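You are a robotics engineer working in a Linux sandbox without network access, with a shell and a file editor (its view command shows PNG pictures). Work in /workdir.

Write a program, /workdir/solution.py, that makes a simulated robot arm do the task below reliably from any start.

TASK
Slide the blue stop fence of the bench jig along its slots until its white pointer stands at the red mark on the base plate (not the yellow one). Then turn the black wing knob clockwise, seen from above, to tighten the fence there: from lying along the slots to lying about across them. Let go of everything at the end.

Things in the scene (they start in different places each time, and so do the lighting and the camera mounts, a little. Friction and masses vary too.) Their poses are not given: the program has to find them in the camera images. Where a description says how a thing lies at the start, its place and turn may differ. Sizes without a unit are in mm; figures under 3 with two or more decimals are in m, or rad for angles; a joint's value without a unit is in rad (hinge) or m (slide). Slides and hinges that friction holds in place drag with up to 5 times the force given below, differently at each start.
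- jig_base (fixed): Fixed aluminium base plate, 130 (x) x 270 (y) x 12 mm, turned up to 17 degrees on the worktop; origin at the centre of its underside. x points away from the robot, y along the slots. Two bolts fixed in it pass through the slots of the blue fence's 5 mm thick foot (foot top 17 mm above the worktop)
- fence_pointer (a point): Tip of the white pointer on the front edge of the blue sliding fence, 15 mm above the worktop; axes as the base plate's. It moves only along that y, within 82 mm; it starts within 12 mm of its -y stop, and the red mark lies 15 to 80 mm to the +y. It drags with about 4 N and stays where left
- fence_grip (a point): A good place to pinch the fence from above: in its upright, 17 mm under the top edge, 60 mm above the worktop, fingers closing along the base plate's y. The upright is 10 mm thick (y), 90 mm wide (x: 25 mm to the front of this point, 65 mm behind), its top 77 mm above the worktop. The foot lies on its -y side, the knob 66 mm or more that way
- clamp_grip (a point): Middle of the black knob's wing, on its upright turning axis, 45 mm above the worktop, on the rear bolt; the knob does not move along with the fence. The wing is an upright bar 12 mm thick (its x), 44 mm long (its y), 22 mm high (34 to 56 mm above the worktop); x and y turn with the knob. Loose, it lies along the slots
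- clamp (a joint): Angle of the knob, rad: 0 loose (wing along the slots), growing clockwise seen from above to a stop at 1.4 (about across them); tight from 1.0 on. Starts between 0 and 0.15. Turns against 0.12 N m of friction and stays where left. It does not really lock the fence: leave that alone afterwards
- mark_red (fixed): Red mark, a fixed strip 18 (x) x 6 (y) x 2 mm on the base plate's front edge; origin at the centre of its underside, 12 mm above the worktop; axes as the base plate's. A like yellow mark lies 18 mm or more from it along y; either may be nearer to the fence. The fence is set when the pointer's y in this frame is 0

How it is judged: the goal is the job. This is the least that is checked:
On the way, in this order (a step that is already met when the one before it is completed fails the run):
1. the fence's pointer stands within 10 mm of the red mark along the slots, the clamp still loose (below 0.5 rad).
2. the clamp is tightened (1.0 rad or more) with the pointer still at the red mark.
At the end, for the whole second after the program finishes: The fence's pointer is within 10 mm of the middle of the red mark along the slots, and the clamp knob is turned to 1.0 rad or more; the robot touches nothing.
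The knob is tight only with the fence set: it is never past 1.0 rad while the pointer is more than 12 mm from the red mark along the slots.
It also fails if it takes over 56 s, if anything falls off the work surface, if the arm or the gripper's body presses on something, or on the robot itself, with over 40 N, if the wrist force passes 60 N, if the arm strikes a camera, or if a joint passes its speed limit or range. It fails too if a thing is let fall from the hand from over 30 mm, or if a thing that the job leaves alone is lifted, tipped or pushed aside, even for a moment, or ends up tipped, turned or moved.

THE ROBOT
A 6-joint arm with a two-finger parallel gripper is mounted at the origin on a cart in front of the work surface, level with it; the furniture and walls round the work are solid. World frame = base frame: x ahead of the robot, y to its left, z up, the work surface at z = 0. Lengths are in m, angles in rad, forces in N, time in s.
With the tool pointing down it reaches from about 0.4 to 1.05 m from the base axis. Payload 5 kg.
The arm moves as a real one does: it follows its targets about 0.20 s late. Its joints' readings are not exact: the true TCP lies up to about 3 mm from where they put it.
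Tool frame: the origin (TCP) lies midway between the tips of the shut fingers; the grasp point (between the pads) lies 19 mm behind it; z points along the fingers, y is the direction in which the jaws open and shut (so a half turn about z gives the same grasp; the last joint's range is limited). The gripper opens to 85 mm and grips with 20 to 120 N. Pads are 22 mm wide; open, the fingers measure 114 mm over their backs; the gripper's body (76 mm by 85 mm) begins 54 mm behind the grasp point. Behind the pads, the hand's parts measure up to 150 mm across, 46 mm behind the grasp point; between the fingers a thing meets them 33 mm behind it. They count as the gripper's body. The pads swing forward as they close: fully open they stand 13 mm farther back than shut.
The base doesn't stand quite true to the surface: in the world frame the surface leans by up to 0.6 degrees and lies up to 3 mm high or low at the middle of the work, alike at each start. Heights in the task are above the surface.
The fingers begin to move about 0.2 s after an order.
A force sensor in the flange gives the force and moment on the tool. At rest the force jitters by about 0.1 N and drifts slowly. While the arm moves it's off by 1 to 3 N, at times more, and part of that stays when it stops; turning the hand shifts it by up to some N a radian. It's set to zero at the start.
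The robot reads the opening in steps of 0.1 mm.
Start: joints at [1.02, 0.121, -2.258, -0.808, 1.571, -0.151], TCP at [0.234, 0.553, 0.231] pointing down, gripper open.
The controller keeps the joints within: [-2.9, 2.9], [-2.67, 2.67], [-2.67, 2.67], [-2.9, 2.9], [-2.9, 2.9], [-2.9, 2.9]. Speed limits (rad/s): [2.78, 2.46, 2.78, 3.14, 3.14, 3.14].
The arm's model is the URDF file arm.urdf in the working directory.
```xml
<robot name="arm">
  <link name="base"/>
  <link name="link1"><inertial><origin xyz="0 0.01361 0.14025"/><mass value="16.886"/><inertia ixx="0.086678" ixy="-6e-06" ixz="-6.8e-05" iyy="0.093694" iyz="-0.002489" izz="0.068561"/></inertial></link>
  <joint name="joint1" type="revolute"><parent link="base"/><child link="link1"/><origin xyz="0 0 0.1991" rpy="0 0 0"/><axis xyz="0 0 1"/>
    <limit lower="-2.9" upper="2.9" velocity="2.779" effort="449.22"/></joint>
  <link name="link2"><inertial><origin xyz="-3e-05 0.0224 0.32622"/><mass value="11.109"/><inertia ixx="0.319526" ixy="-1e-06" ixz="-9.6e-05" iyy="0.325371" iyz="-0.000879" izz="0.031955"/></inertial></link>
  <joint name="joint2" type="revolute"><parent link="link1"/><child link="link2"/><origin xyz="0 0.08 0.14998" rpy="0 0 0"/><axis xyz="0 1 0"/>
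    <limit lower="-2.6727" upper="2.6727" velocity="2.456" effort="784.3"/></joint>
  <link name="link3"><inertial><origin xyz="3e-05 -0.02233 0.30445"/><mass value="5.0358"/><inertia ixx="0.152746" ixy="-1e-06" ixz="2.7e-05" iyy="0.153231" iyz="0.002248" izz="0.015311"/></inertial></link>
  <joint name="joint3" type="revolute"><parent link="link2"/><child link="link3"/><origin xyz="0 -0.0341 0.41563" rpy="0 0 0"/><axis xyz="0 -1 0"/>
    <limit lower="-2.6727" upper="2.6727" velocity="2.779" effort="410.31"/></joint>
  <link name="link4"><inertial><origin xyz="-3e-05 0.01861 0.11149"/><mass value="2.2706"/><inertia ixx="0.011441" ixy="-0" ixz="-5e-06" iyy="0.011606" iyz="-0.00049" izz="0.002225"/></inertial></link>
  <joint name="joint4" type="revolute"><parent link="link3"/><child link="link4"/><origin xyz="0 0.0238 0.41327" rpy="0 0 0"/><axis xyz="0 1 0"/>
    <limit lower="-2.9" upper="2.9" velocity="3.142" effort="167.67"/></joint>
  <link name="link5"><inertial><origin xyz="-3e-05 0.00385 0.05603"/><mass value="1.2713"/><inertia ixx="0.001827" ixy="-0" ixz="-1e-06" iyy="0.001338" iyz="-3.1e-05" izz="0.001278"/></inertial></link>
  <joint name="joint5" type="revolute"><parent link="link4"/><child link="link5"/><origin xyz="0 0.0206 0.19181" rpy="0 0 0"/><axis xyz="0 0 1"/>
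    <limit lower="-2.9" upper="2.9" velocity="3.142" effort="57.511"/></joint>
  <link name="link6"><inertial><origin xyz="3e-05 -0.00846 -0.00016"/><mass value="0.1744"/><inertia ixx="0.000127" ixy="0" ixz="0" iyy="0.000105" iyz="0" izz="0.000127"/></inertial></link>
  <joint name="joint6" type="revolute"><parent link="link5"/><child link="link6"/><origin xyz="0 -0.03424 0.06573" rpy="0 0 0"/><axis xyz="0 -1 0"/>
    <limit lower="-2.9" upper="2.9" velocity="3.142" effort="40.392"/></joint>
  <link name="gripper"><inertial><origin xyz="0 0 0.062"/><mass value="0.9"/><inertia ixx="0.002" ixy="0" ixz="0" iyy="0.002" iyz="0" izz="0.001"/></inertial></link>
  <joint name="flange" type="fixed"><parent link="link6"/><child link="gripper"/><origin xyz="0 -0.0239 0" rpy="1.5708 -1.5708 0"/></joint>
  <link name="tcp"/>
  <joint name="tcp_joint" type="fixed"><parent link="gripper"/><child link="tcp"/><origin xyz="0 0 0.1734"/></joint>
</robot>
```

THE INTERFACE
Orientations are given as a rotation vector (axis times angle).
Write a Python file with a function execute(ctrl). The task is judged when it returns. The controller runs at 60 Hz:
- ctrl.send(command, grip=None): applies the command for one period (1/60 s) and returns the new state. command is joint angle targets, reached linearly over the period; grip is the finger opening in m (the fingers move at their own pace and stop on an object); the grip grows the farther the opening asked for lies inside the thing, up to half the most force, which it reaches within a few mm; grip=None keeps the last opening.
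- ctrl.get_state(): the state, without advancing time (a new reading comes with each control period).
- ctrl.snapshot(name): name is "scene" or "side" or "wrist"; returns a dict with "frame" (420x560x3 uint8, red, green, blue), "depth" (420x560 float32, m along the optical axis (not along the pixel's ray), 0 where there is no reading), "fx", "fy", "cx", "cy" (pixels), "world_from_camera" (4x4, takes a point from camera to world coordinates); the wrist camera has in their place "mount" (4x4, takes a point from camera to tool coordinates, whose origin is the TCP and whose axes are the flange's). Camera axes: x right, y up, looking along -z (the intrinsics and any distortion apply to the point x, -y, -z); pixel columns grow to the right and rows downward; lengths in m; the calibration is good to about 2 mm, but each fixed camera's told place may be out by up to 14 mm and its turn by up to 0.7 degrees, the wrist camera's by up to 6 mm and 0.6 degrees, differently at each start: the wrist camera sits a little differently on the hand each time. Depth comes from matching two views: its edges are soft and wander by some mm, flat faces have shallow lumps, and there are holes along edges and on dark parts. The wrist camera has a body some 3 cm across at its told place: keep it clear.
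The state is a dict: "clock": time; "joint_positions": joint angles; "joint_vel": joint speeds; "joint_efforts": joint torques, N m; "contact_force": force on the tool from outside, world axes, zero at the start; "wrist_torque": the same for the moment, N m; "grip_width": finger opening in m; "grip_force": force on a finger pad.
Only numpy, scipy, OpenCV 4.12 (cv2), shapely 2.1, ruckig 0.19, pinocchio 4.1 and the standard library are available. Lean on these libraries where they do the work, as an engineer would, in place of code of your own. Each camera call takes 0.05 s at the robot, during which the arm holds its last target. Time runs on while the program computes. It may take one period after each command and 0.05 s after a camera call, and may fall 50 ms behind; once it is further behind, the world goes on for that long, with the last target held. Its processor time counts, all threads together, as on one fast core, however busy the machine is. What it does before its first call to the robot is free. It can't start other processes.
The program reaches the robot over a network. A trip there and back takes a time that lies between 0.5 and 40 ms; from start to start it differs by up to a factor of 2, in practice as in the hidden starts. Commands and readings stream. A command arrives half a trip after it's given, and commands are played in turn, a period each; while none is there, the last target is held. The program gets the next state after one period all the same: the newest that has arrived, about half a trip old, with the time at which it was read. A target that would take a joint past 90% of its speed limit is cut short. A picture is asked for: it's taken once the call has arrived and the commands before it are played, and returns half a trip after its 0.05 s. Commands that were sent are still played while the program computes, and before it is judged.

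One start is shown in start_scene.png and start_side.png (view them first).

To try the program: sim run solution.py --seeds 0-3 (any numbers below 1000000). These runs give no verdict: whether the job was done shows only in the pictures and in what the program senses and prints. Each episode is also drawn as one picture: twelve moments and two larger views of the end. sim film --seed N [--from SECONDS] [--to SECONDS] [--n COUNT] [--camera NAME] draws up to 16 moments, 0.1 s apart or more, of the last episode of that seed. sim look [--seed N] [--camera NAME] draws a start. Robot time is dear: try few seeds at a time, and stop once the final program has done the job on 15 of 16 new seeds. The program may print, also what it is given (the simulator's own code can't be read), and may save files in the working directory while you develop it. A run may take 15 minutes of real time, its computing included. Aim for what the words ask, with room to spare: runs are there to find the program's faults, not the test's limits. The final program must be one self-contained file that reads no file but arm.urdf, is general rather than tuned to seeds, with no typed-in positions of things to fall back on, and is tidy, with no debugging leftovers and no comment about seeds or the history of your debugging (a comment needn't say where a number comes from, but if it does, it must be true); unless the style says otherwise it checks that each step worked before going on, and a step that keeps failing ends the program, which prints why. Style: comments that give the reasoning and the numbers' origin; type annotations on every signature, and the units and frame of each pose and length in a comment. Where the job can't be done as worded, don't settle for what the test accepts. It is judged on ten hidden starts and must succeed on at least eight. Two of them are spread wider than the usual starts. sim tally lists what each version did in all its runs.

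View /workdir/start_scene.png

View /workdir/start_side.png

```bash
cd /workdir; ls -la; sim --help; cat arm.urdf | head -5; nproc; python -V
```

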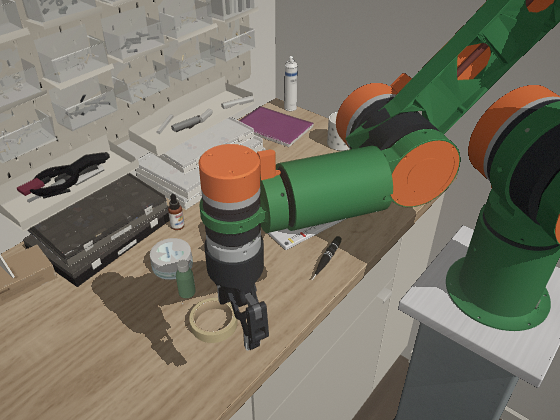

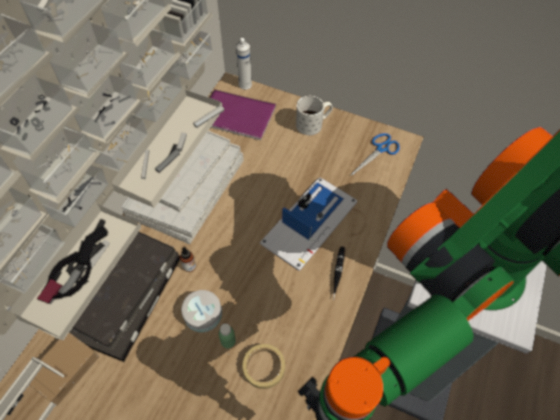

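```text
total 688
drwxr-xr-x  3 agent agent   4096 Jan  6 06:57 .
drwxr-xr-x 23 root  root    4096 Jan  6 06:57 ..
-rw-r--r--  1 agent agent   3063 Jan  1  1970 arm.urdf
drwxr-xr-x  2 agent agent   4096 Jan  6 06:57 pics
-rw-r--r--  1 agent agent 355441 Jan  1  1970 start_scene.png
-rw-r--r--  1 agent agent 328298 Jan  1  1970 start_side.png
usage: sim [-h] {run,look,film,tally} ...

positional arguments:
  {run,look,film,tally}

options:
  -h, --help            show this help message and exit
<robot name="arm">
  <link name="base"/>
  <link name="link1"><inertial><origin xyz="0 0.01361 0.14025"/><mass value="16.886"/><inertia ixx="0.086678" ixy="-6e-06" ixz="-6.8e-05" iyy="0.093694" iyz="-0.002489" izz="0.068561"/></inertial></link>
  <joint name="joint1" type="revolute"><parent link="base"/><child link="link1"/><origin xyz="0 0 0.1991" rpy="0 0 0"/><axis xyz="0 0 1"/>
    <limit lower="-2.9" upper="2.9" velocity="2.779" effort="449.22"/></joint>
4
Python 3.13.15
```

```bash
cd /workdir; sim run --help; sim look --help; sim film --help; ls pics; for s in 1 2 3 4 5 6; do sim look --seed $s --camera side; done; sim look --seed 1 --camera wrist
```

```text
usage: sim run [-h] [--seeds SEEDS] [--film] program

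positional arguments:
  program

options:
  -h, --help     show this help message and exit
  --seeds SEEDS
  --film
usage: sim look [-h] [--seed SEED] [--camera CAMERA]

options:
  -h, --help       show this help message and exit
  --seed SEED
  --camera CAMERA
usage: sim film [-h] [--seed SEED] [--from START] [--to STOP] [--n N]
                [--camera CAMERA]

options:
  -h, --help       show this help message and exit
  --seed SEED
  --from START
  --to STOP
  --n N
  --camera CAMERA
picture: /workdir/pics/look_1.png
picture: /workdir/pics/look_2.png
picture: /workdir/pics/look_3.png
picture: /workdir/pics/look_4.png
picture: /workdir/pics/look_5.png
picture: /workdir/pics/look_6.png
picture: /workdir/pics/look_7.png
```

```bash
cd /workdir; python -c "
import cv2,numpy as np
I=[cv2.imread(f'pics/look_{i}.png') for i in range(1,8)]
print([i.shape for i in I])
I=[cv2.resize(i,(560,420)) for i in I];I+= [I[0]*0]*2
cv2.imwrite('m.png',np.vstack([np.hstack(I[k:k+3]) for k in (0,3,6)]))"
```

View /workdir/m.png

```text
[(420, 560, 3), (420, 560, 3), (420, 560, 3), (420, 560, 3), (420, 560, 3), (420, 560, 3), (420, 560, 3)]
```

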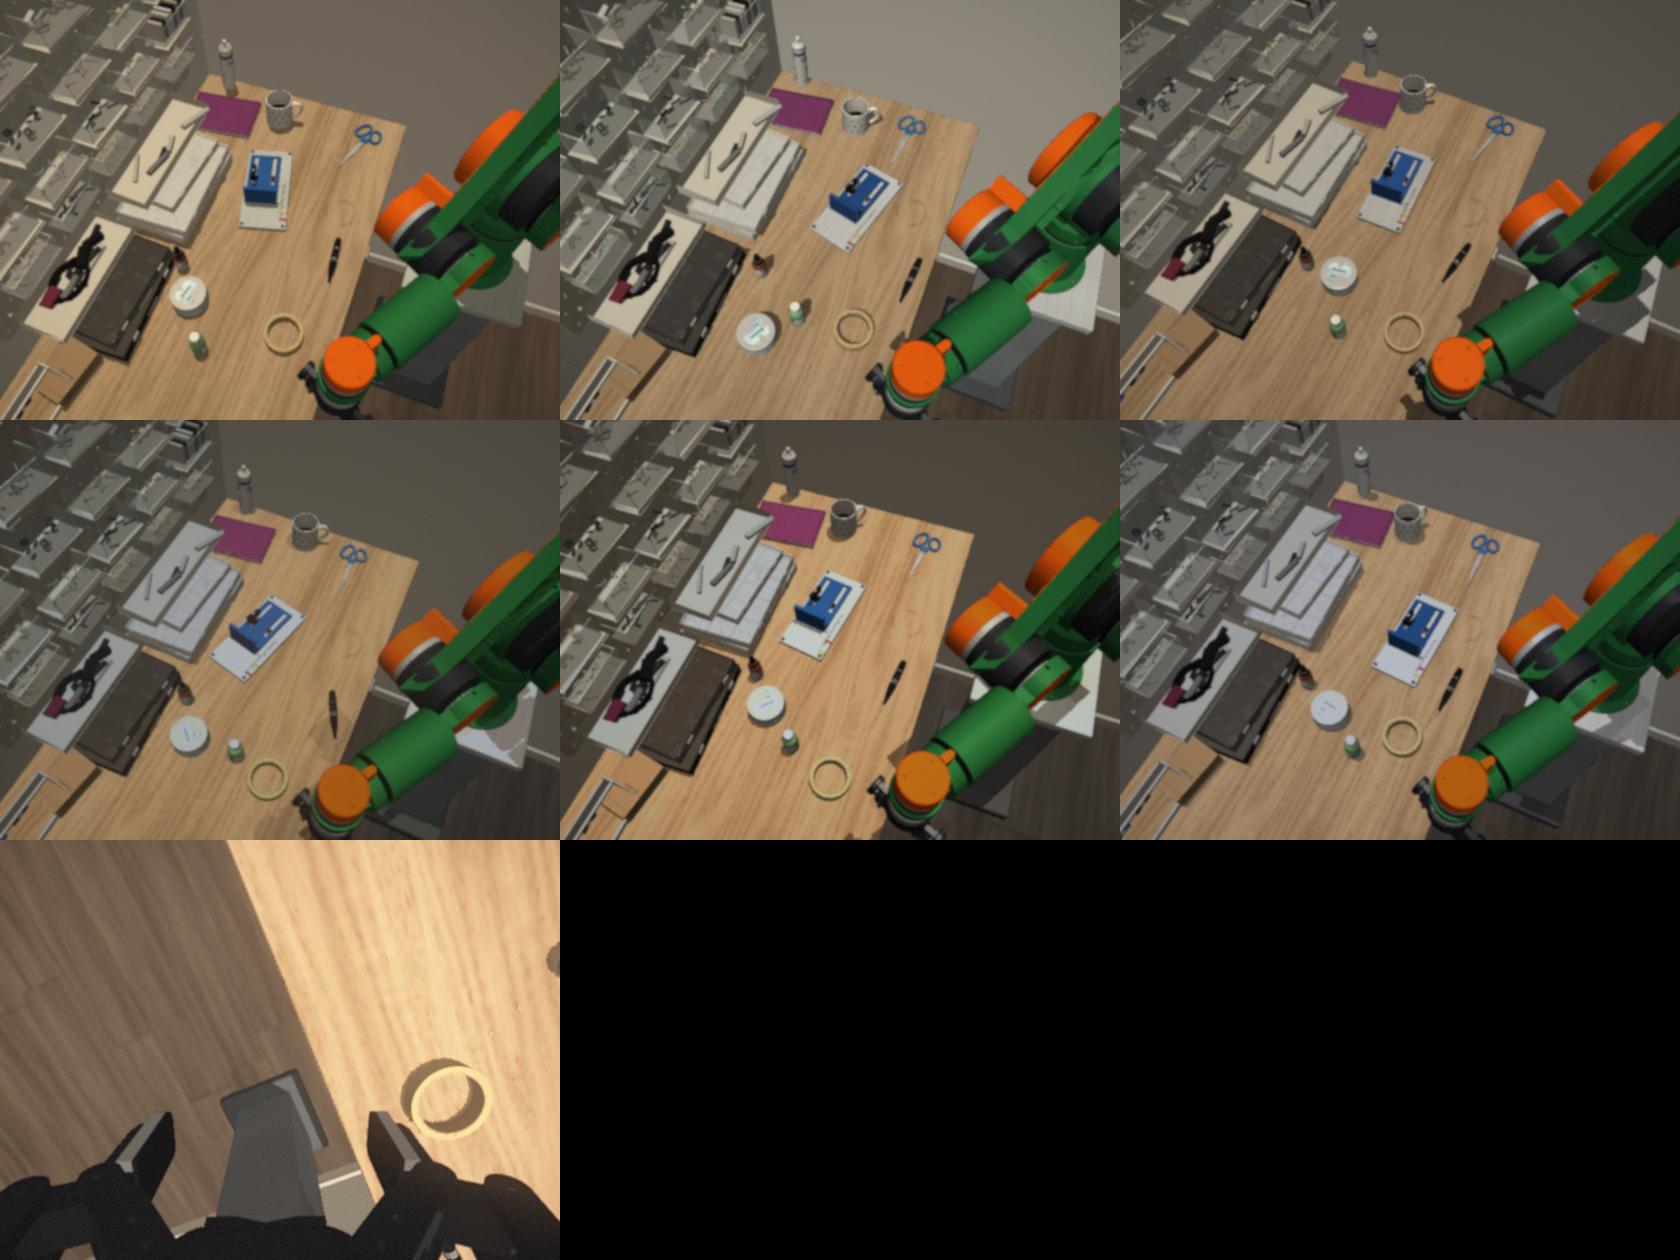

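```bash
cd /workdir; mkdir -p dev; cat > dev/dump.py <<'E'
import pickle, numpy as np
def execute(ctrl):
    d={n:ctrl.snapshot(n) for n in ("scene","side","wrist")}
    d['s']=ctrl.get_state()
    np.set_printoptions(precision=4,suppress=True)
    for n in ("scene","side","wrist"):
        print(n,{k:v for k,v in d[n].items() if k not in("frame","depth")})
    print(d['s'])
    pickle.dump(d,open('dev/d0.pkl','wb'))
E
sim run dev/dump.py --seeds 1; ls dev
```

```text
seed 1: ran (1.57 s)
  peaks (forces smoothed over 0.04 s; joint_speed as a share of its limit): {'wrist_N': 0.05, 'joint_speed': 0.0}
  printed:
    scene {'fx': 527.8386641249999, 'fy': 527.8386641249999, 'cx': 280.4691235735065, 'cy': 196.58111970801264, 'world_from_camera': array([[-0.7686,  0.4003, -0.499 , -0.1005],
           [-0.6397, -0.4795,  0.6007,  0.8845],
           [ 0.0011,  0.7809,  0.6246,  0.8494],
           [ 0.    ,  0.    ,  0.    ,  1.    ]])}
    side {'fx': 508.24839907306404, 'fy': 508.24839907306404, 'cx': 283.33376662556384, 'cy': 209.64201085505468, 'world_from_camera': array([[-0.9389,  0.2949, -0.1775,  0.2551],
           [-0.3441, -0.7905,  0.5067,  0.7606],
           [ 0.0091,  0.5368,  0.8437,  1.1956],
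           [ 0.    ,  0.    ,  0.    ,  1.    ]])}
    wrist {'fx': 327.7503583333465, 'fy': 327.7503583333465, 'cx': 278.33451672056447, 'cy': 208.0875836711285, 'mount': array([[ 0.0002,  0.9563,  0.2923,  0.0744],
           [ 1.    , -0.0002,  0.0001, -0.0002],
           [ 0.0002,  0.2923, -0.9563, -0.143 ],
           [ 0.    ,  0.    ,  0.    ,  1.    ]])}
    {'clock': 0.25, 'joint_positions': array([ 1.0199,  0.121 , -2.2581, -0.808 ,  1.5708, -0.1511]), 'joint_vel': array([-0.0008, -0.0008,  0.0011,  0.0002,  0.0004, -0.0003]), 'joint_efforts': array([ -0.3861, -50.4277,  39.7889,  -8.3536,   0.0071,  -0.051 ]), 'contact_force': array([-0.1476,  0.0035, -0.4052]), 'wrist_torque': array([-0.0014,  0.0034, -0.0006]), 'grip_force': 0.0, 'grip_width': 0.085358}
1 run
d0.pkl
dump.py
```

```bash
cd /workdir; cat > dev/a.py <<'E'
import pickle,numpy as np,cv2,pinocchio as pin
np.set_printoptions(precision=4,suppress=True)
d=pickle.load(open('dev/d0.pkl','rb'))
m=pin.buildModelFromUrdf('arm.urdf');da=m.createData()
pin.framesForwardKinematics(m,da,d['s']['joint_positions']);print(da.oMf[m.getFrameId('tcp')])
s=d['side'];v,u=np.mgrid[:420,:560];z=s['depth']
P=np.stack([(u-s['cx'])/s['fx']*z,-(v-s['cy'])/s['fy']*z,-z],-1)@s['world_from_camera'][:3,:3].T+s['world_from_camera'][:3,3]
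h=cv2.cvtColor(s['frame'],cv2.COLOR_RGB2HSV)
b=((h[...,0]>98)&(h[...,0]<122)&(h[...,1]>120)&(z>0)).astype('u1')
n,l,st,c=cv2.connectedComponentsWithStats(b)
for i in range(1,n): print(st[i],np.median(P[l==i],0),P[l==i].min(0),P[l==i].max(0),np.median(h[l==i],0))
H=cv2.applyColorMap(np.clip((P[...,2]+.02)/.2*255,0,255).astype('u1'),cv2.COLORMAP_JET);H[z==0]=0
cv2.imwrite('m.png',cv2.resize(np.hstack([s['frame'][...,::-1],H]),None,fx=1.6,fy=1.6))
E
python dev/a.py
```

View /workdir/m.png

```text
  R =
    0.389239     0.921137  -0.00015708
    0.921137    -0.389239 -0.000236938
-0.000279394 -5.24665e-05           -1
  p = 0.233514 0.552623 0.231222

[369 131   4   4   9] [ 0.3518 -0.309   0.0081] [ 0.3456 -0.3152  0.0051] [ 0.3555 -0.2968  0.0156] [104. 127. 114.]
[360 135  11   7  36] [ 0.3646 -0.2778  0.0097] [ 0.3447 -0.2941  0.0039] [ 0.3776 -0.2667  0.0139] [103.  151.  131.5]
[251 156   4  12  24] [ 0.6477 -0.0772  0.0135] [ 0.6362 -0.1003  0.0066] [ 0.6555 -0.0437  0.0293] [107. 140. 130.]
[245 157  35  46 920] [0.5904 0.0017 0.0215] [ 0.5355 -0.1129  0.0053] [0.634  0.0614 0.0714] [106. 167. 126.]
[250 171   2   3   4] [ 0.6295 -0.0178  0.0393] [ 0.6245 -0.025   0.0358] [ 0.6326 -0.0136  0.0444] [107. 131. 106.]
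[532 223   1   1   1] [-0.0403  0.0932  0.3251] [-0.0403  0.0932  0.3251] [-0.0403  0.0932  0.3251] [103. 198.   9.]
```

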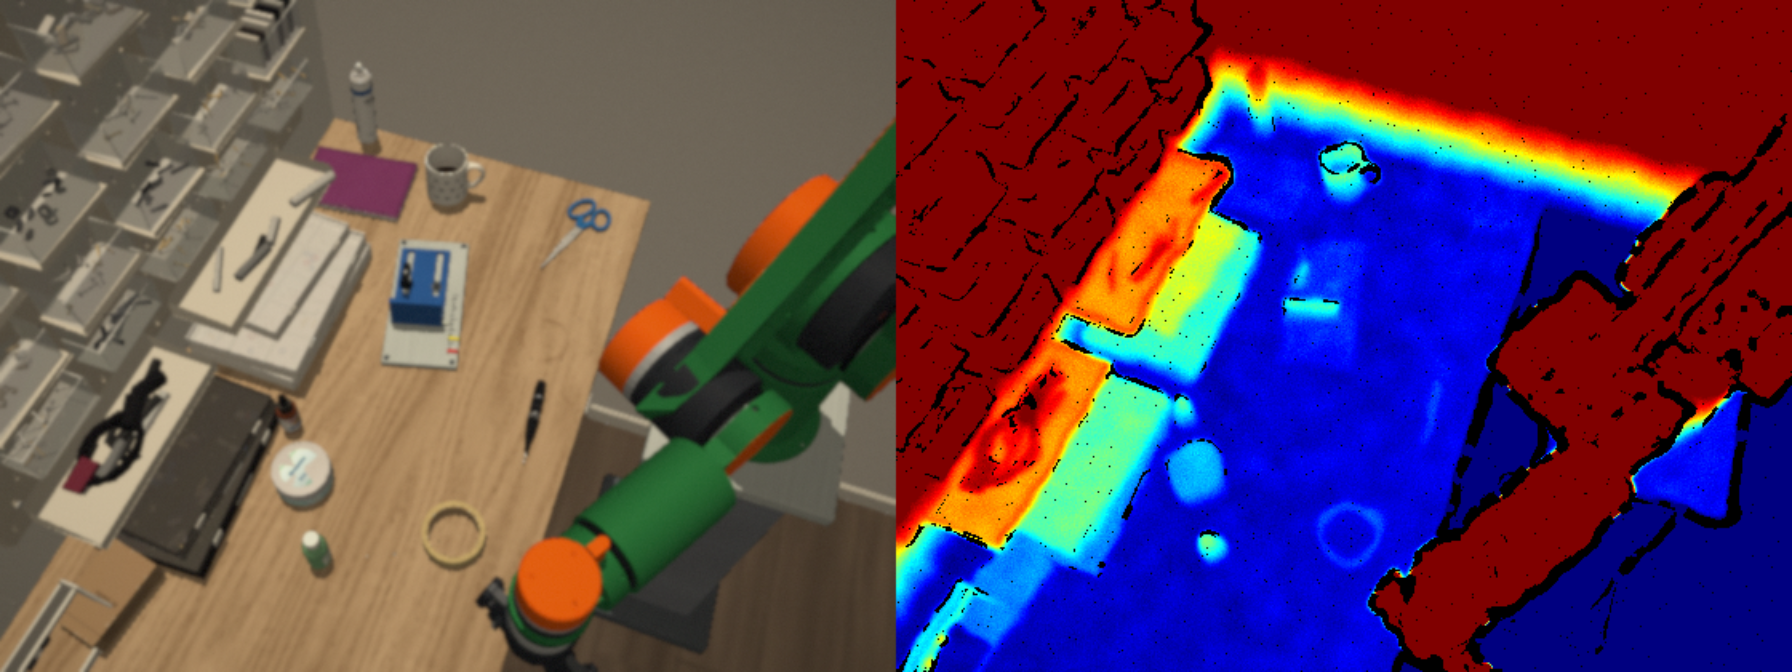

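```bash
cd /workdir; cat > dev/views.py <<'E'
import pickle, numpy as np, cv2, pinocchio as pin, time
m=pin.buildModelFromUrdf('arm.urdf');da=m.createData();F=m.getFrameId('tcp')
def fk(q):
    pin.framesForwardKinematics(m,da,q);return da.oMf[F].homogeneous.copy()
def ik(p,yaw,q):
    c,s=np.cos(yaw),np.sin(yaw);R=np.array([[c,s,0],[s,-c,0],[0,0,-1.]]);q=q.copy()
    for _ in range(100):
        T=fk(q);e=np.r_[p-T[:3,3],pin.log3(R@T[:3,:3].T)]
        if np.linalg.norm(e)<1e-7:break
        J=pin.computeFrameJacobian(m,da,q,F,pin.LOCAL_WORLD_ALIGNED);d=np.linalg.solve(J,e);q+=d*min(1,.3/abs(d).max())
    return q
def execute(ctrl):
    s=ctrl.snapshot('side');v,u=np.mgrid[:420,:560];z=s['depth']
    P=np.stack([(u-s['cx'])/s['fx']*z,-(v-s['cy'])/s['fy']*z,-z],-1)@s['world_from_camera'][:3,:3].T+s['world_from_camera'][:3,3]
    h=cv2.cvtColor(s['frame'],cv2.COLOR_RGB2HSV)
    b=((h[...,0]>98)&(h[...,0]<122)&(h[...,1]>120)&(z>0)).astype('u1')
    n,l,st,c=cv2.connectedComponentsWithStats(b);i=1+st[1:,4].argmax();c=np.median(P[l==i],0);print(c)
    q=np.array(ctrl.get_state()['joint_positions']);out=[s]
    for dx,dy,zz,yaw,g in [(-.03,0,.14,0,.085),(-.03,.04,.11,0,.085),(.02,-.05,.12,np.pi/2,.085),(.02,0,.12,-np.pi/2,.085),(-.02,0,.12,0,0.)]:
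        q1=ik(np.array([c[0]+dx,c[1]+dy,zz]),yaw,q);N=int(60*max(1,abs(q1-q).max()*1.3))
        for k in range(1,N+1):
            t=k/N;ctrl.send(q+(q1-q)*t**3*(10-15*t+6*t*t),g)
        q=q1;E=[]
        for k in range(40):
            S=ctrl.send(q);E.append(np.linalg.norm(fk(np.array(S['joint_positions']))[:3,3]-fk(q)[:3,3]))
        print(q.round(2),(np.array(E[::5])*1e3).round(2),S['contact_force'].round(1),S['wrist_torque'].round(3),S['grip_width'])
        w=ctrl.snapshot('wrist');w['T']=fk(np.array(S['joint_positions']));out.append(w)
    pickle.dump(out,open('dev/v_%d.pkl'%int(time.time()*1000%1e8),'wb'))
E
sim run dev/views.py --seeds 1-2; ls dev; python -c "
import pickle,glob,cv2,numpy as np
o=pickle.load(open(sorted(glob.glob('dev/v_*'))[0],'rb'))
I=[w['frame'][...,::-1] for w in o]
cv2.imwrite('m.png',np.vstack([np.hstack(I[:3]),np.hstack(I[3:])]))
cv2.imwrite('m2.png',cv2.resize(I[2],None,fx=3,fy=3,interpolation=cv2.INTER_CUBIC))"
```

View /workdir/m.png

View /workdir/m2.png

```text
seed 1: ran (16.01 s, 0.06 s of it while the program computed)
  peaks (forces smoothed over 0.04 s; joint_speed as a share of its limit): {'wrist_N': 1.78, 'joint_speed': 0.51}
  printed:
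    [0.59082567 0.00250783 0.02130034]
    [-0.16  0.3  -2.41 -1.14  1.57 -0.16] [20.05  7.65  3.09  2.41  2.37  2.22  1.82  1.26] [-7.6  0.5  0. ] [-0.005  0.036 -0.035] 0.084956
    [-0.09  0.4  -2.41 -1.24  1.57 -0.09] [3.63 1.59 0.79 0.81 0.93 0.96 0.81 0.51] [-7.8  0.  -0.4] [ 0.     0.051 -0.035] 0.084956
    [-0.23  0.43 -2.27 -1.14  1.57 -1.8 ] [1.51 0.84 0.51 0.36 0.26 0.19 0.11 0.07] [2.3 3.1 0. ] [ 0.011 -0.009 -0.027] 0.084956
    [-0.14  0.43 -2.28 -1.14  1.57 -4.86] [4.72 4.19 3.71 3.29 2.91 2.58 2.29 2.04] [ 1.7  9.5 -0.5] [ 0.047 -0.007 -0.139] 0.084956
    [-0.15  0.38 -2.39 -1.19  1.57 -6.44] [20.32 19.04 17.82 16.68 15.61 14.59 13.66 12.78] [ 2.  10.6 -0.3] [ 0.045 -0.009 -0.162] 0.0
seed 2: ran (15.97 s, 0.08 s of it while the program computed)
  peaks (forces smoothed over 0.04 s; joint_speed as a share of its limit): {'wrist_N': 1.77, 'joint_speed': 0.51}
  printed:
    [0.52522243 0.0481434  0.01314042]
    [-0.09  0.2  -2.57 -1.2   1.57 -0.09] [19.61  7.64  3.12  2.43  2.37  2.08  1.58  1.06] [-2.8 -1.5  0.1] [ 0.01  -0.022 -0.04 ] 0.084956
    [-0.    0.33 -2.56 -1.32  1.57 -0.  ] [3.71 1.65 0.8  0.89 1.07 1.13 0.95 0.6 ] [-2.4 -2.3  0.2] [ 0.015 -0.016 -0.033] 0.084956
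    [-0.17  0.34 -2.45 -1.23  1.57 -1.74] [1.41 0.76 0.46 0.32 0.25 0.17 0.11 0.07] [-0.   1.2 -0.2] [-0.006  0.005  0.017] 0.084956
    [-0.08  0.35 -2.45 -1.22  1.57 -4.79] [4.51 3.98 3.53 3.11 2.74 2.42 2.14 1.89] [-1.4  2.7  0.1] [-0.023 -0.     0.028] 0.084956
    [-0.08  0.3  -2.55 -1.27  1.57 -6.37] [20.03 18.73 17.5  16.35 15.28 14.28 13.34 12.46] [-1.   3.4 -0.3] [-0.025 -0.01   0.021] 0.0
seed 1 drawn, picture: /workdir/pics/film_3_1.png
seed 2 drawn, picture: /workdir/pics/film_3_2.png
2 run
a.py
d0.pkl
dump.py
v_18820281.pkl
v_18820282.pkl
views.py
```

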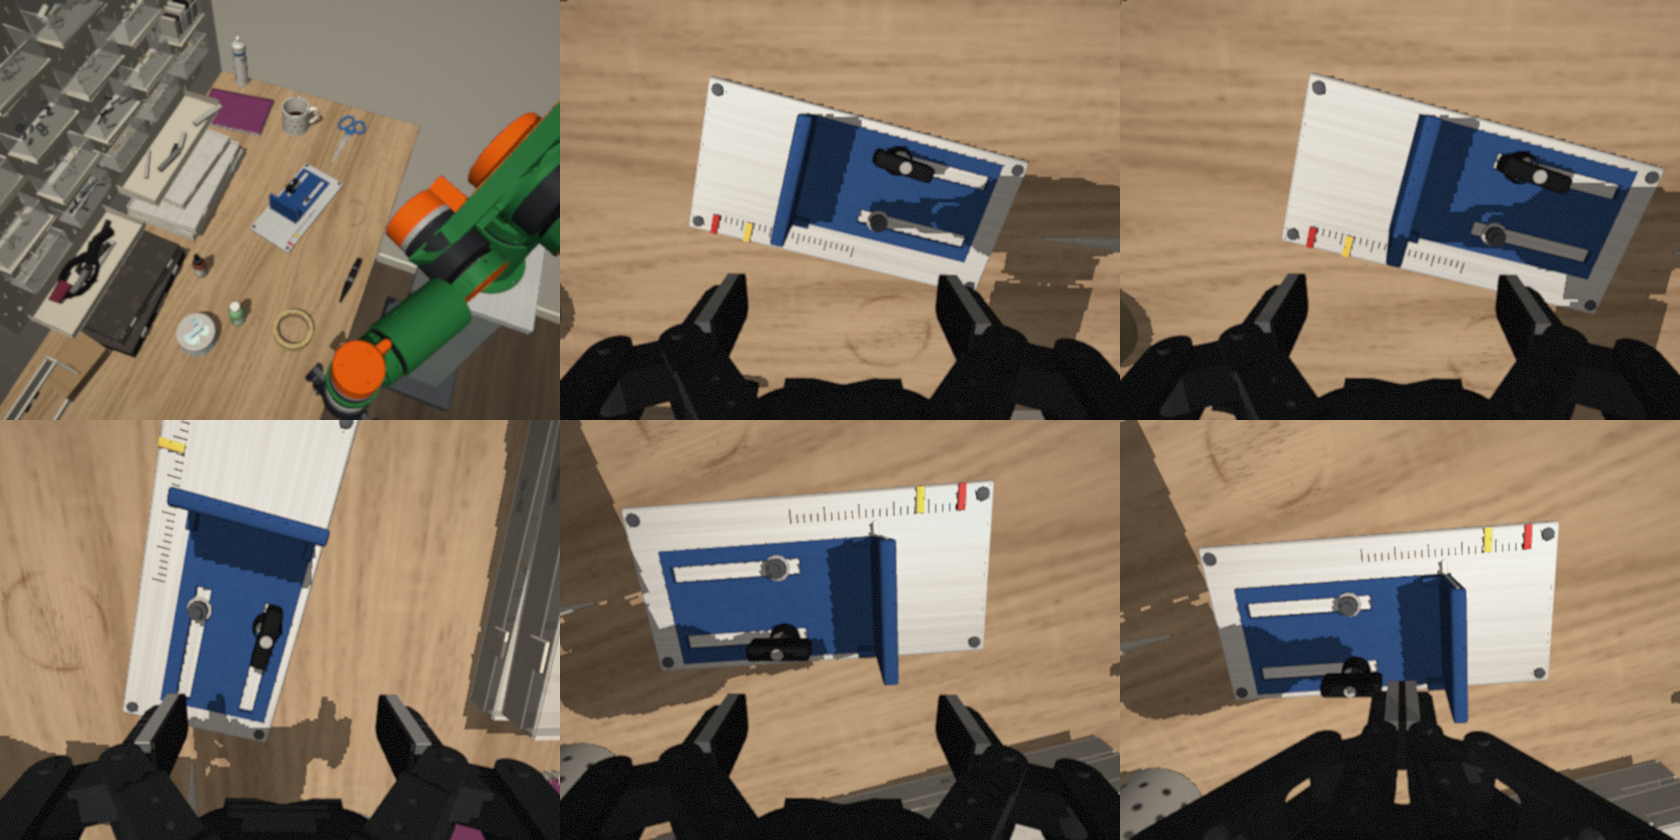

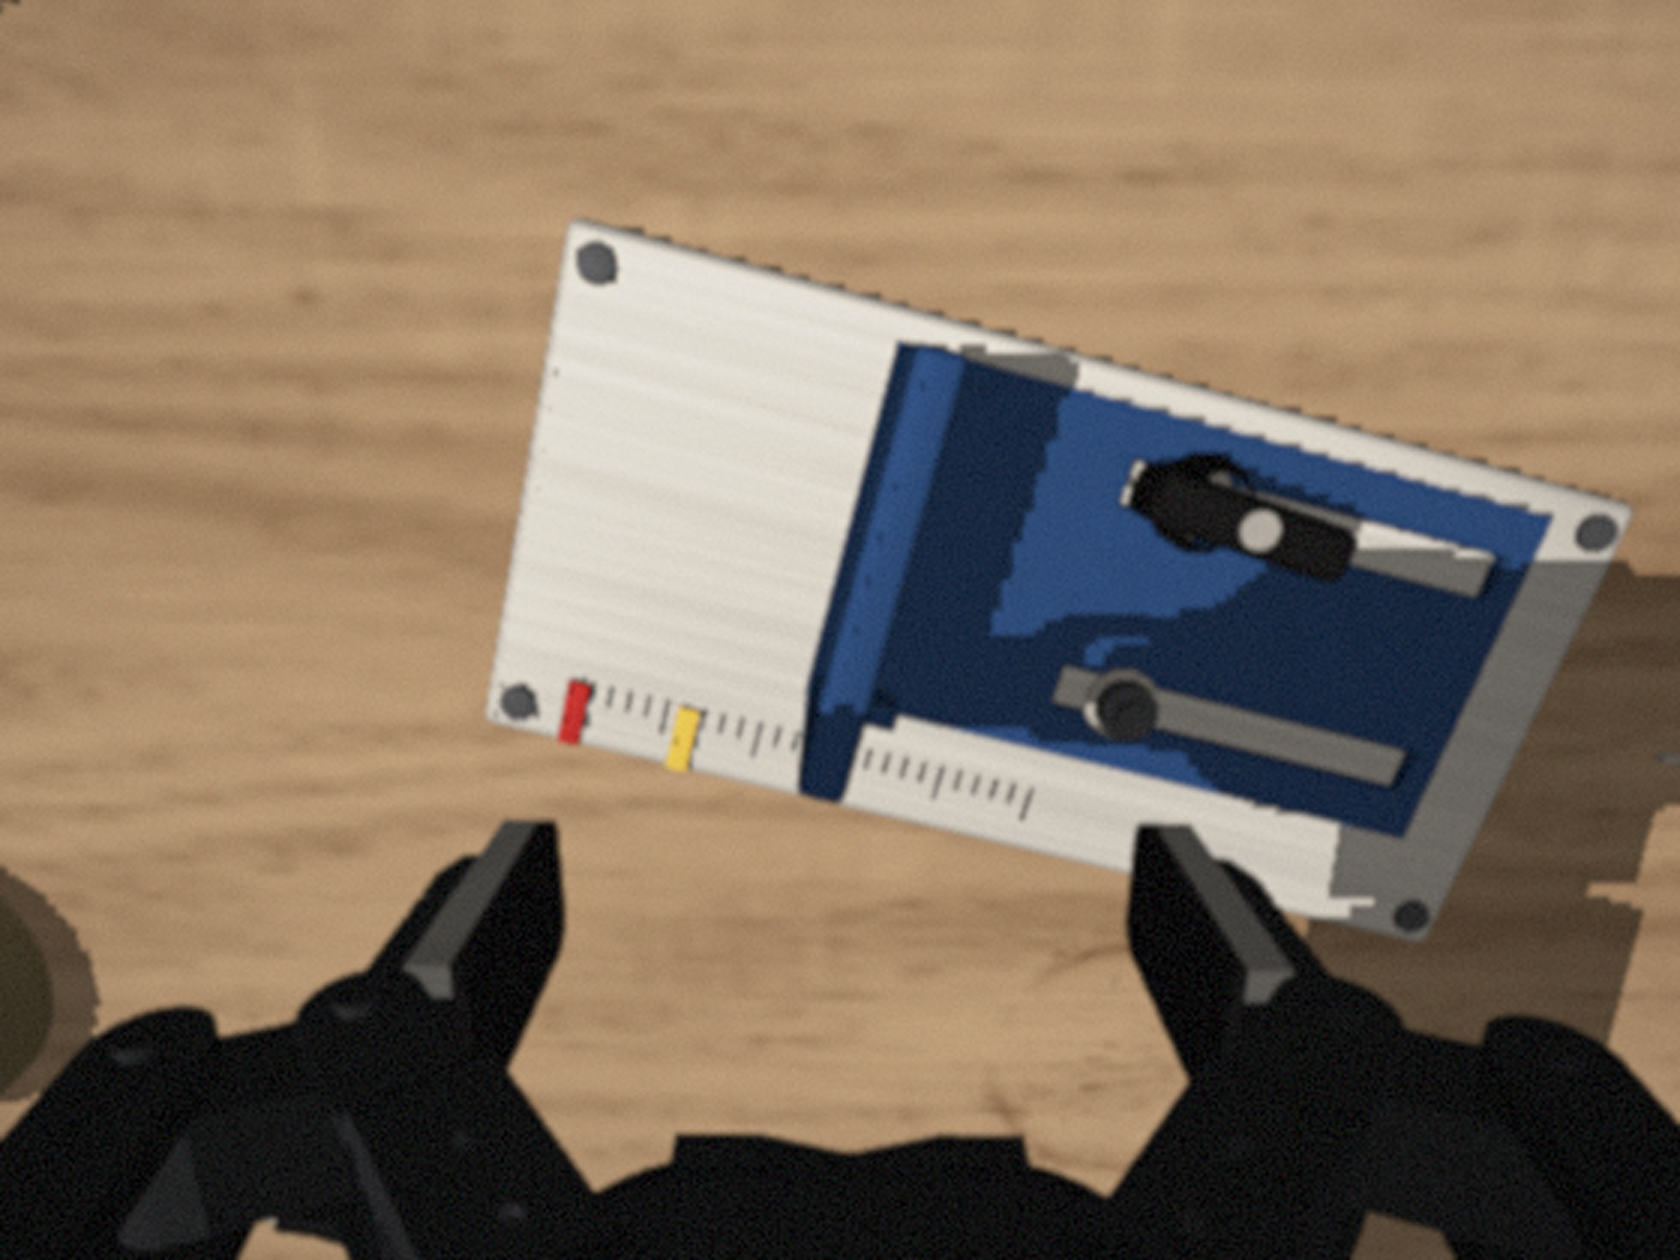

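```bash
cd /workdir; cat > dev/b.py <<'E'
import pickle,glob,numpy as np,cv2
np.set_printoptions(precision=4,suppress=True)
O=[pickle.load(open(f,'rb')) for f in sorted(glob.glob('dev/v_*'))]
def cloud(w):
    v,u=np.mgrid[:420,:560];z=w['depth'];C=w['T']@w['mount']
    return np.stack([(u-w['cx'])/w['fx']*z,-(v-w['cy'])/w['fy']*z,-z],-1)@C[:3,:3].T+C[:3,3]
R=[]
for o in O:
  r=[]
  for w in (o[1],o[3],o[4]):
    P=cloud(w);H=cv2.applyColorMap(np.clip((P[...,2]+.01)/.1*255,0,255).astype('u1'),cv2.COLORMAP_JET);H[w['depth']==0]=0;r.append(H)
    h=cv2.cvtColor(w['frame'],cv2.COLOR_RGB2HSV)
    k=(h[...,0]>5)&(h[...,0]<25)&(h[...,1]>60)&(abs(P[...,2])<.02)&(w['depth']>0)
    Q=P[k];A=np.c_[Q[:,0]-.56,Q[:,1],np.ones(len(Q))];x=np.linalg.lstsq(A,Q[:,2],rcond=None)[0];print(x,np.std(A@x-Q[:,2]))
  R.append(np.hstack(r))
cv2.imwrite('m.png',np.vstack(R))
cv2.imwrite('m2.png',np.vstack([np.hstack([cv2.resize(o[k]['frame'][40:300,150:450,::-1],None,fx=3,fy=3,interpolation=cv2.INTER_CUBIC) for k in(4,5)]) for o in O]))
E
python dev/b.py
```

View /workdir/m.png

View /workdir/m2.png

```text
[-0.0134 -0.0052  0.0003] 0.0010977806018129608
[-0.0067 -0.0026  0.0007] 0.0012662587831527665
[-0.0083  0.0029  0.0004] 0.0011588567208718039
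[-0.0157  0.0021  0.0005] 0.0012581583134074325
[-0.0119 -0.0042  0.001 ] 0.001964980816865562
[-0.0071 -0.0046  0.0007] 0.001537938212717899
```

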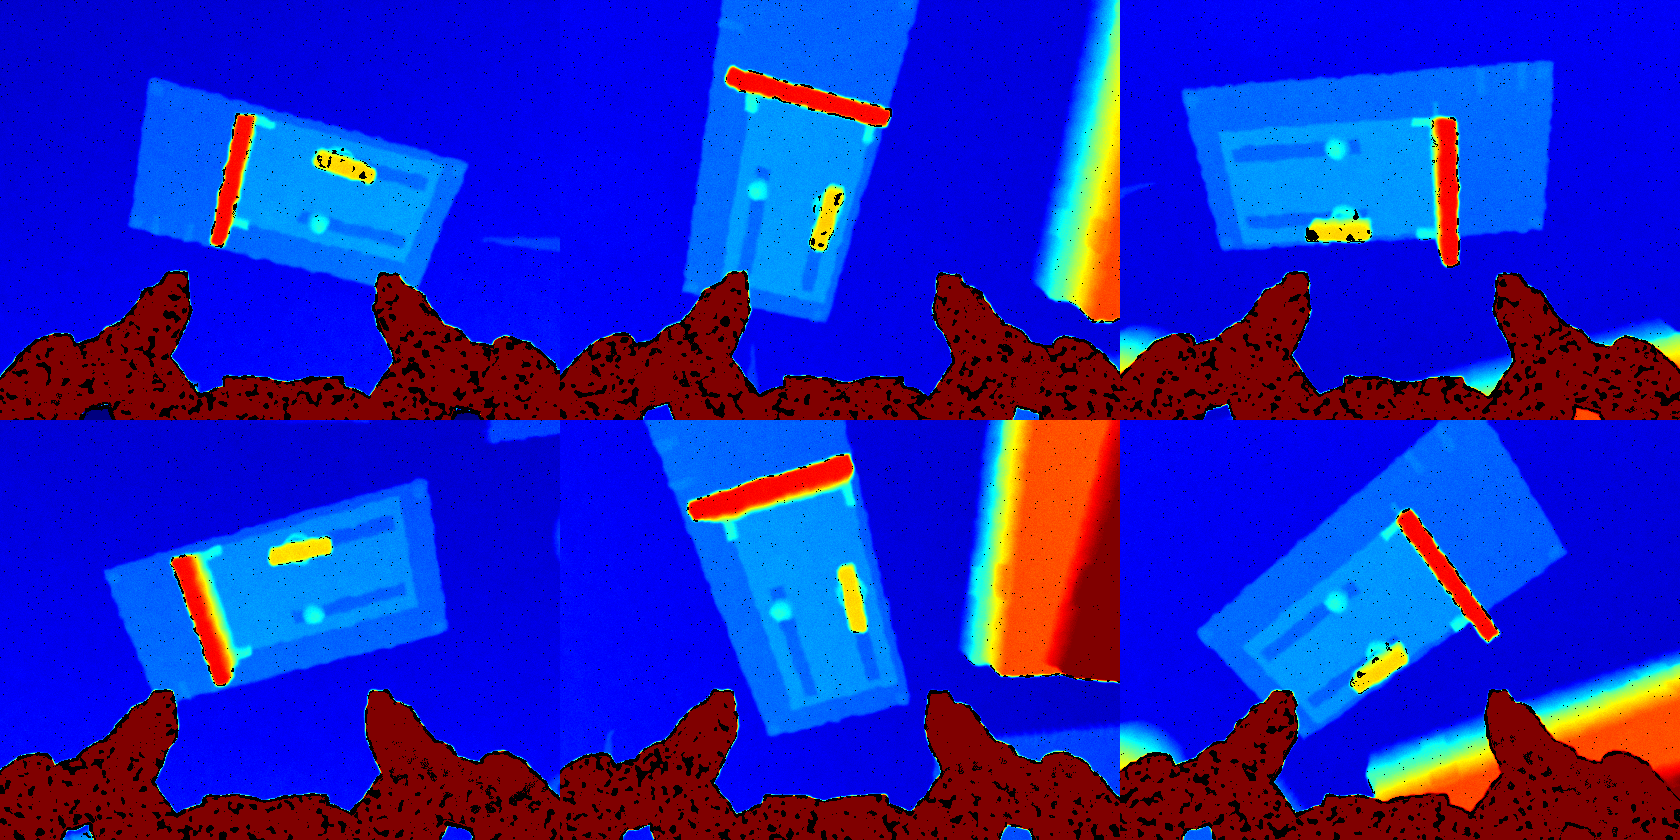

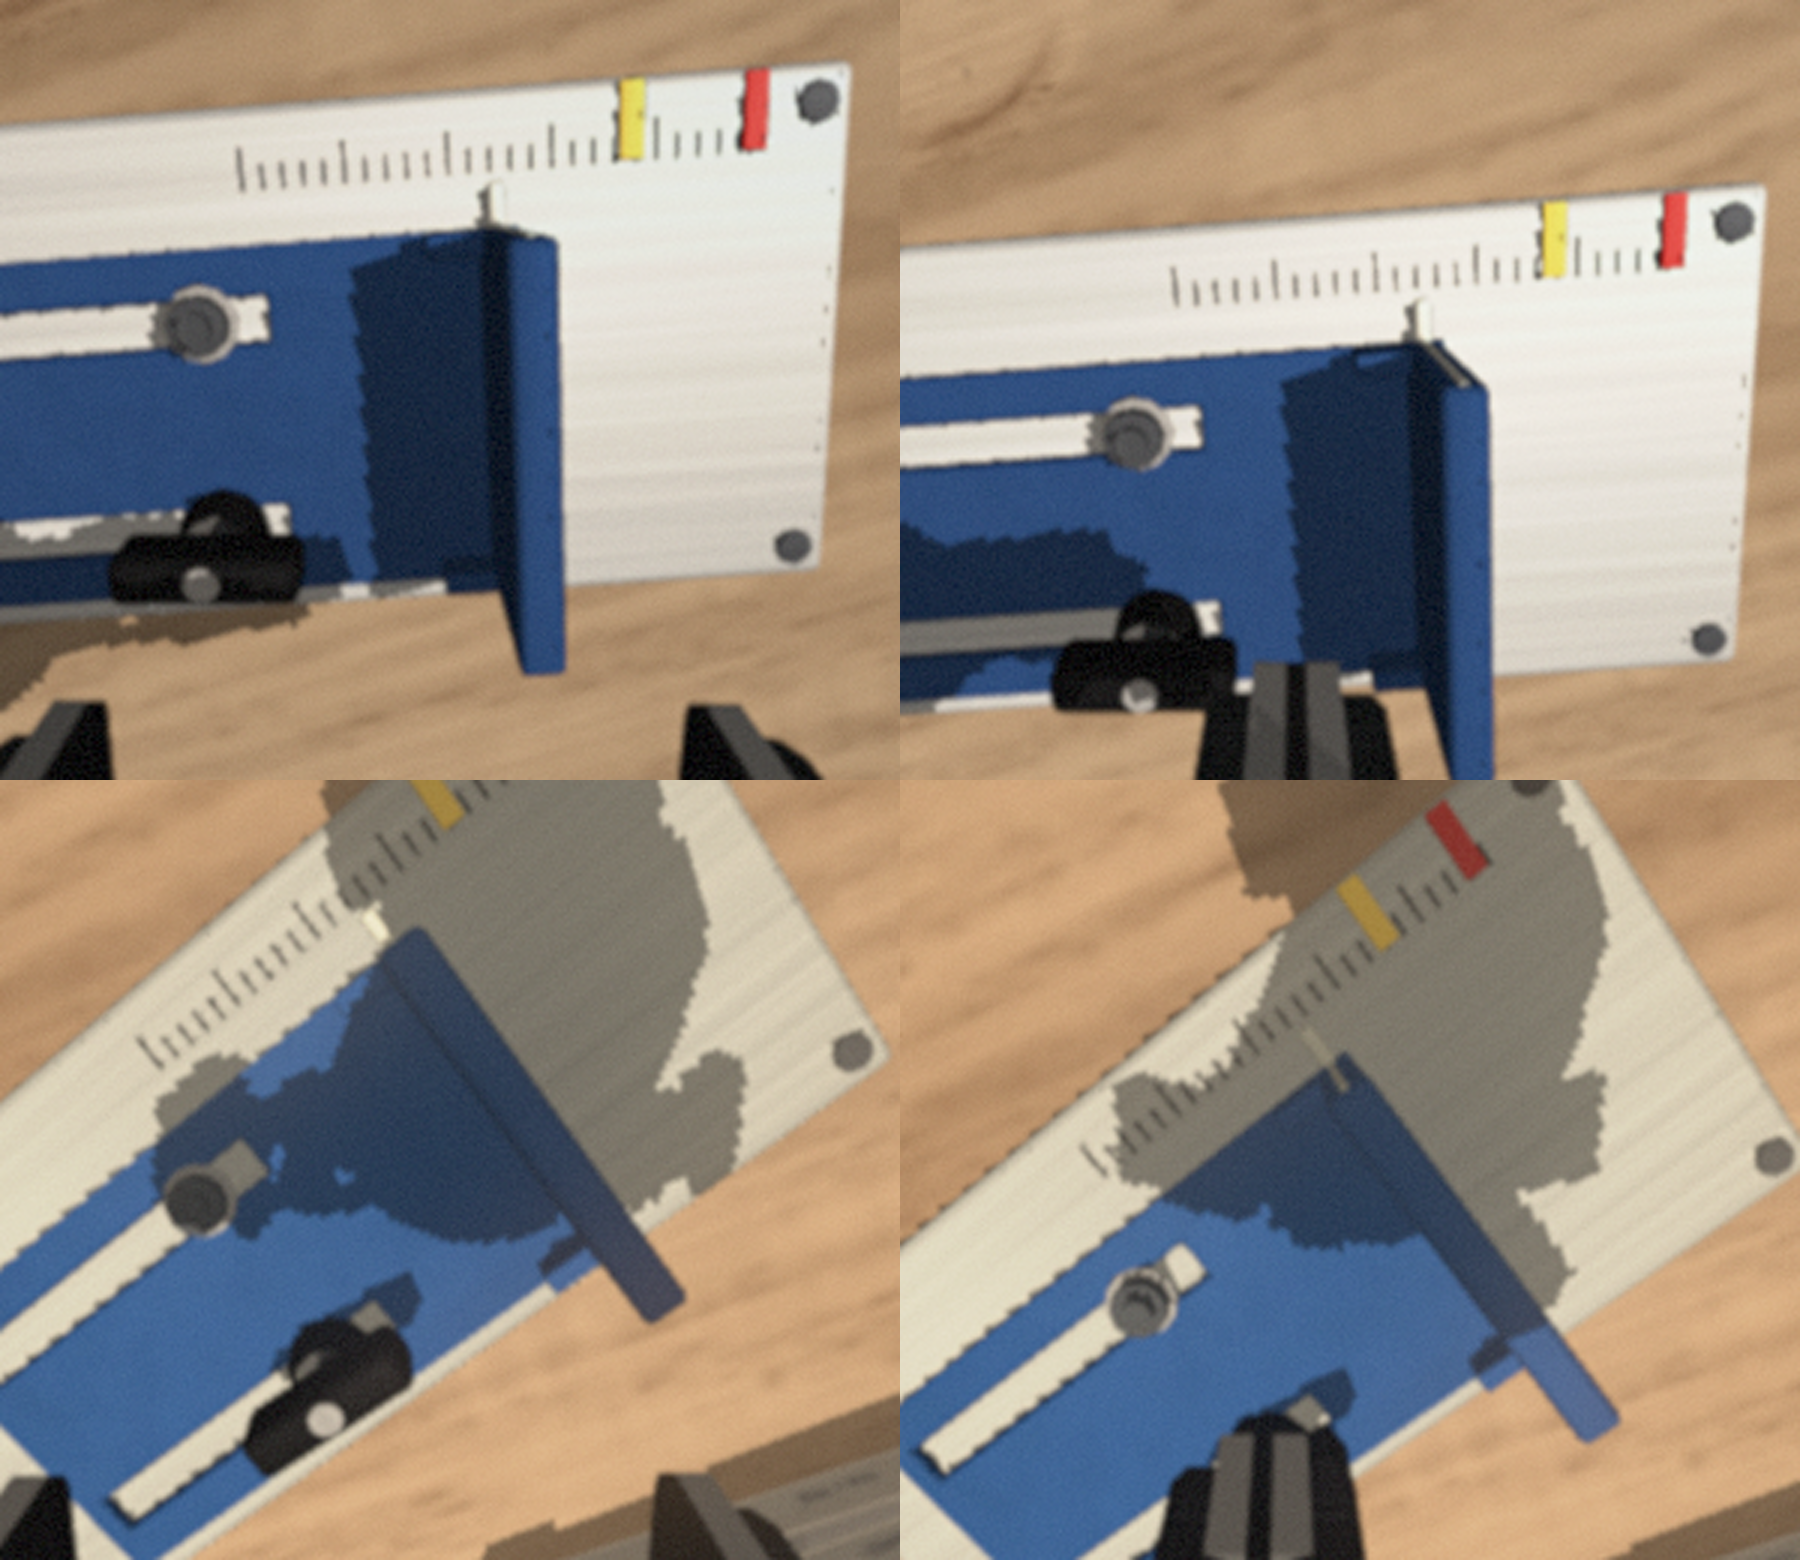

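```bash
cd /workdir; cat > dev/c.py <<'E'
import pickle,glob,numpy as np,cv2,sys
sys.path.insert(0,'dev');from views import ik
np.set_printoptions(precision=1,suppress=True)
O=[pickle.load(open(f,'rb')) for f in sorted(glob.glob('dev/v_*'))]
rows=[]
for o in O:
  row=[]
  for w in o[1:]:
    v,u=np.mgrid[:420,:560];z=w['depth'];C=w['T']@w['mount']
    P=np.stack([(u-w['cx'])/w['fx']*z,-(v-w['cy'])/w['fy']*z,-z],-1)@C[:3,:3].T+C[:3,3]
    k=(abs(P[...,2])<.006)&(z>0);Q=P[k]
    for g in(1,.004,.003):
        x=np.linalg.lstsq(np.c_[Q[:,:2],np.ones(len(Q))],Q[:,2],rcond=None)[0];h=P[...,2]-P[...,:2]@x[:2]-x[2];Q=P[(abs(h)<.003)&(z>0)]
    h[z==0]=-1
    def big(m):
        n,l,st,c=cv2.connectedComponentsWithStats(m.astype('u1'));return l==1+st[1:,4].argmax()
    blue=w['frame'][...,2]>1.2*w['frame'][...,0]
    U=big((abs(h-.077)<.004)&blue);p=P[U][:,:2];c=p.mean(0);e=np.linalg.eigh(np.cov(p.T))[1][:,1];a=np.arctan(e[1]/e[0])
    pl=big((h>.006)&(h<.025));r=cv2.minAreaRect((P[pl][:,:2]*1e3).astype('f4'));ap=(r[2]+45)%90-45
    b=np.radians(ap);R=np.array([[np.cos(b),-np.sin(b)],[np.sin(b),np.cos(b)]]);o0=np.array(r[0])/1e3
    L=(P[...,:2]-o0)@R*1e3
    K=(abs(h-.056)<.005)&(abs(L[...,0])<60)&(L[...,1]<L[U][:,1].mean()-25)&(L[...,1]>-100)
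    f=w['frame'].astype(int);red=big((f[...,0]>1.9*f[...,1])&(f[...,0]>60)&(abs(h-.013)<.005)|(u+v==0))
    print('yawU %.2f yawP %.2f'%(np.degrees(a),ap),np.array(r[0]),np.array(r[1]),'U',np.percentile(L[U],[1,50,99],axis=0).T.ravel(),'hU %.1f'%(1e3*np.median(h[U])),'K',np.percentile(L[K],[1,50,99],axis=0).T.ravel(),'hK %.1f'%(1e3*np.median(h[K])),'red',L[red].mean(0))
    # rectified at the cap's height
    g=np.mgrid[-35:35:.25,-35:35:.25].transpose(1,2,0)+np.median(L[K],0);W=g/1e3@R.T+o0;W=np.dstack([W,W@x[:2]+x[2]+.056]);c=(W-C[:3,3])@C[:3,:3]
    row.append(cv2.remap(w['frame'],(w['cx']+w['fx']*c[...,0]/-c[...,2]).astype('f4'),(w['cy']+w['fy']*c[...,1]/c[...,2]).astype('f4'),cv2.INTER_LINEAR)[...,::-1])
  rows.append(np.hstack(row))
cv2.imwrite('m.png',(255*(np.vstack(rows)/255)**.6).astype('u1'))
q=np.array([0,.3,-2.4,-1.14,1.57,0])
for z in(.04,.11,.15,.2,.25):print(z,[round(ik(np.array([r,0,z]),0,q)[2],2) for r in(.43,.45,.47,.49,.52)])
E
python dev/c.py
```

View /workdir/m.png

```text
yawU -14.57 yawP -14.30 [496.6  35.7] [273.6 133.3] U [-26.5  18.6  57.   45.3  49.4  54. ] hU 76.4 K [ 34.9  41.3  46.6 -45.  -23.8  -3.4] hK 55.4 red [-52.6 111.3]
yawU -14.53 yawP -14.78 [492.4  36.2] [274.2 141.8] U [-23.9  23.1  60.6  46.6  51.1  55.3] hU 76.4 K [-21.7  45.   50.5 -44.1 -22.6  -2.7] hK 55.5 red [-49.3 111.5]
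yawU -14.47 yawP -14.35 [505.  28.] [269.3 136. ] U [-31.7  10.4  53.8  50.2  54.4  58.5] hU 76.4 K [ 31.6  37.1  43.4 -40.5 -17.6   2.1] hK 55.4 red [ 280.2 -183.6]
yawU -14.61 yawP -14.49 [512.4  36.8] [274.7 141.4] U [-35.9   2.6  49.2  44.1  48.2  52.8] hU 76.3 K [ 27.4  31.8  38.7 -41.1 -22.4  -4.4] hK 55.1 red [-60.1 110.6]
yawU -14.49 yawP -14.89 [510.1  36.9] [274.5 137.2] U [-34.4   2.6  51.2  44.3  48.6  53.5] hU 76.3 K [ 29.7  34.7  43.1 -44.3 -25.    1. ] hK 55.3 red [-58.3 110.5]
yawU 14.99 yawP 15.50 [572.4   2. ] [138.7 275.2] U [-25.9  20.7  59.5  44.3  48.5  54.1] hU 76.7 K [ 37.3  43.2  48.9 -45.7 -25.1  -4.9] hK 55.8 red [  81.  -211.1]
yawU 15.47 yawP 15.44 [572.8   0.4] [138.7 276. ] U [-25.4  20.8  59.8  45.8  50.1  55. ] hU 76.8 K [ 37.7  43.7  49.  -44.7 -23.8  -3.7] hK 55.8 red [-51.1 105.2]
yawU 15.43 yawP 15.20 [576.7 -12.3] [133.8 262.2] U [-29.4  13.7  56.1  53.   57.6  62.7] hU 76.9 K [ 34.8  40.1  45.1 -37.7 -15.9   4.4] hK 55.8 red [ 210.5 -224.3]
yawU 15.29 yawP 15.06 [592.  -5.] [157.  276.5] U [-42.4  -6.3  38.   47.8  52.   56.2] hU 76.9 K [  4.5  26.6  33.8 -83.8 -20.8  -2.3] hK 55.6 red [  70.8 -287.9]
yawU 15.41 yawP 14.71 [588.4  -7.5] [147.7 279.2] U [-38.9   0.9  47.4  49.6  53.7  57.8] hU 76.9 K [  5.1  23.4  35.6 -91.2  -3.1   1. ] hK 54.3 red [-63.7 106.8]
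0.04 [np.float64(-2.7), np.float64(-2.66), np.float64(-2.61), np.float64(-2.56), np.float64(-2.49)]
0.11 [np.float64(-2.75), np.float64(-2.7), np.float64(-2.64), np.float64(-2.59), np.float64(-2.52)]
0.15 [np.float64(-2.74), np.float64(-2.69), np.float64(-2.64), np.float64(-2.59), np.float64(-2.51)]
0.2 [np.float64(-2.7), np.float64(-2.65), np.float64(-2.6), np.float64(-2.56), np.float64(-2.48)]
0.25 [np.float64(-2.63), np.float64(-2.59), np.float64(-2.55), np.float64(-2.5), np.float64(-2.43)]
```

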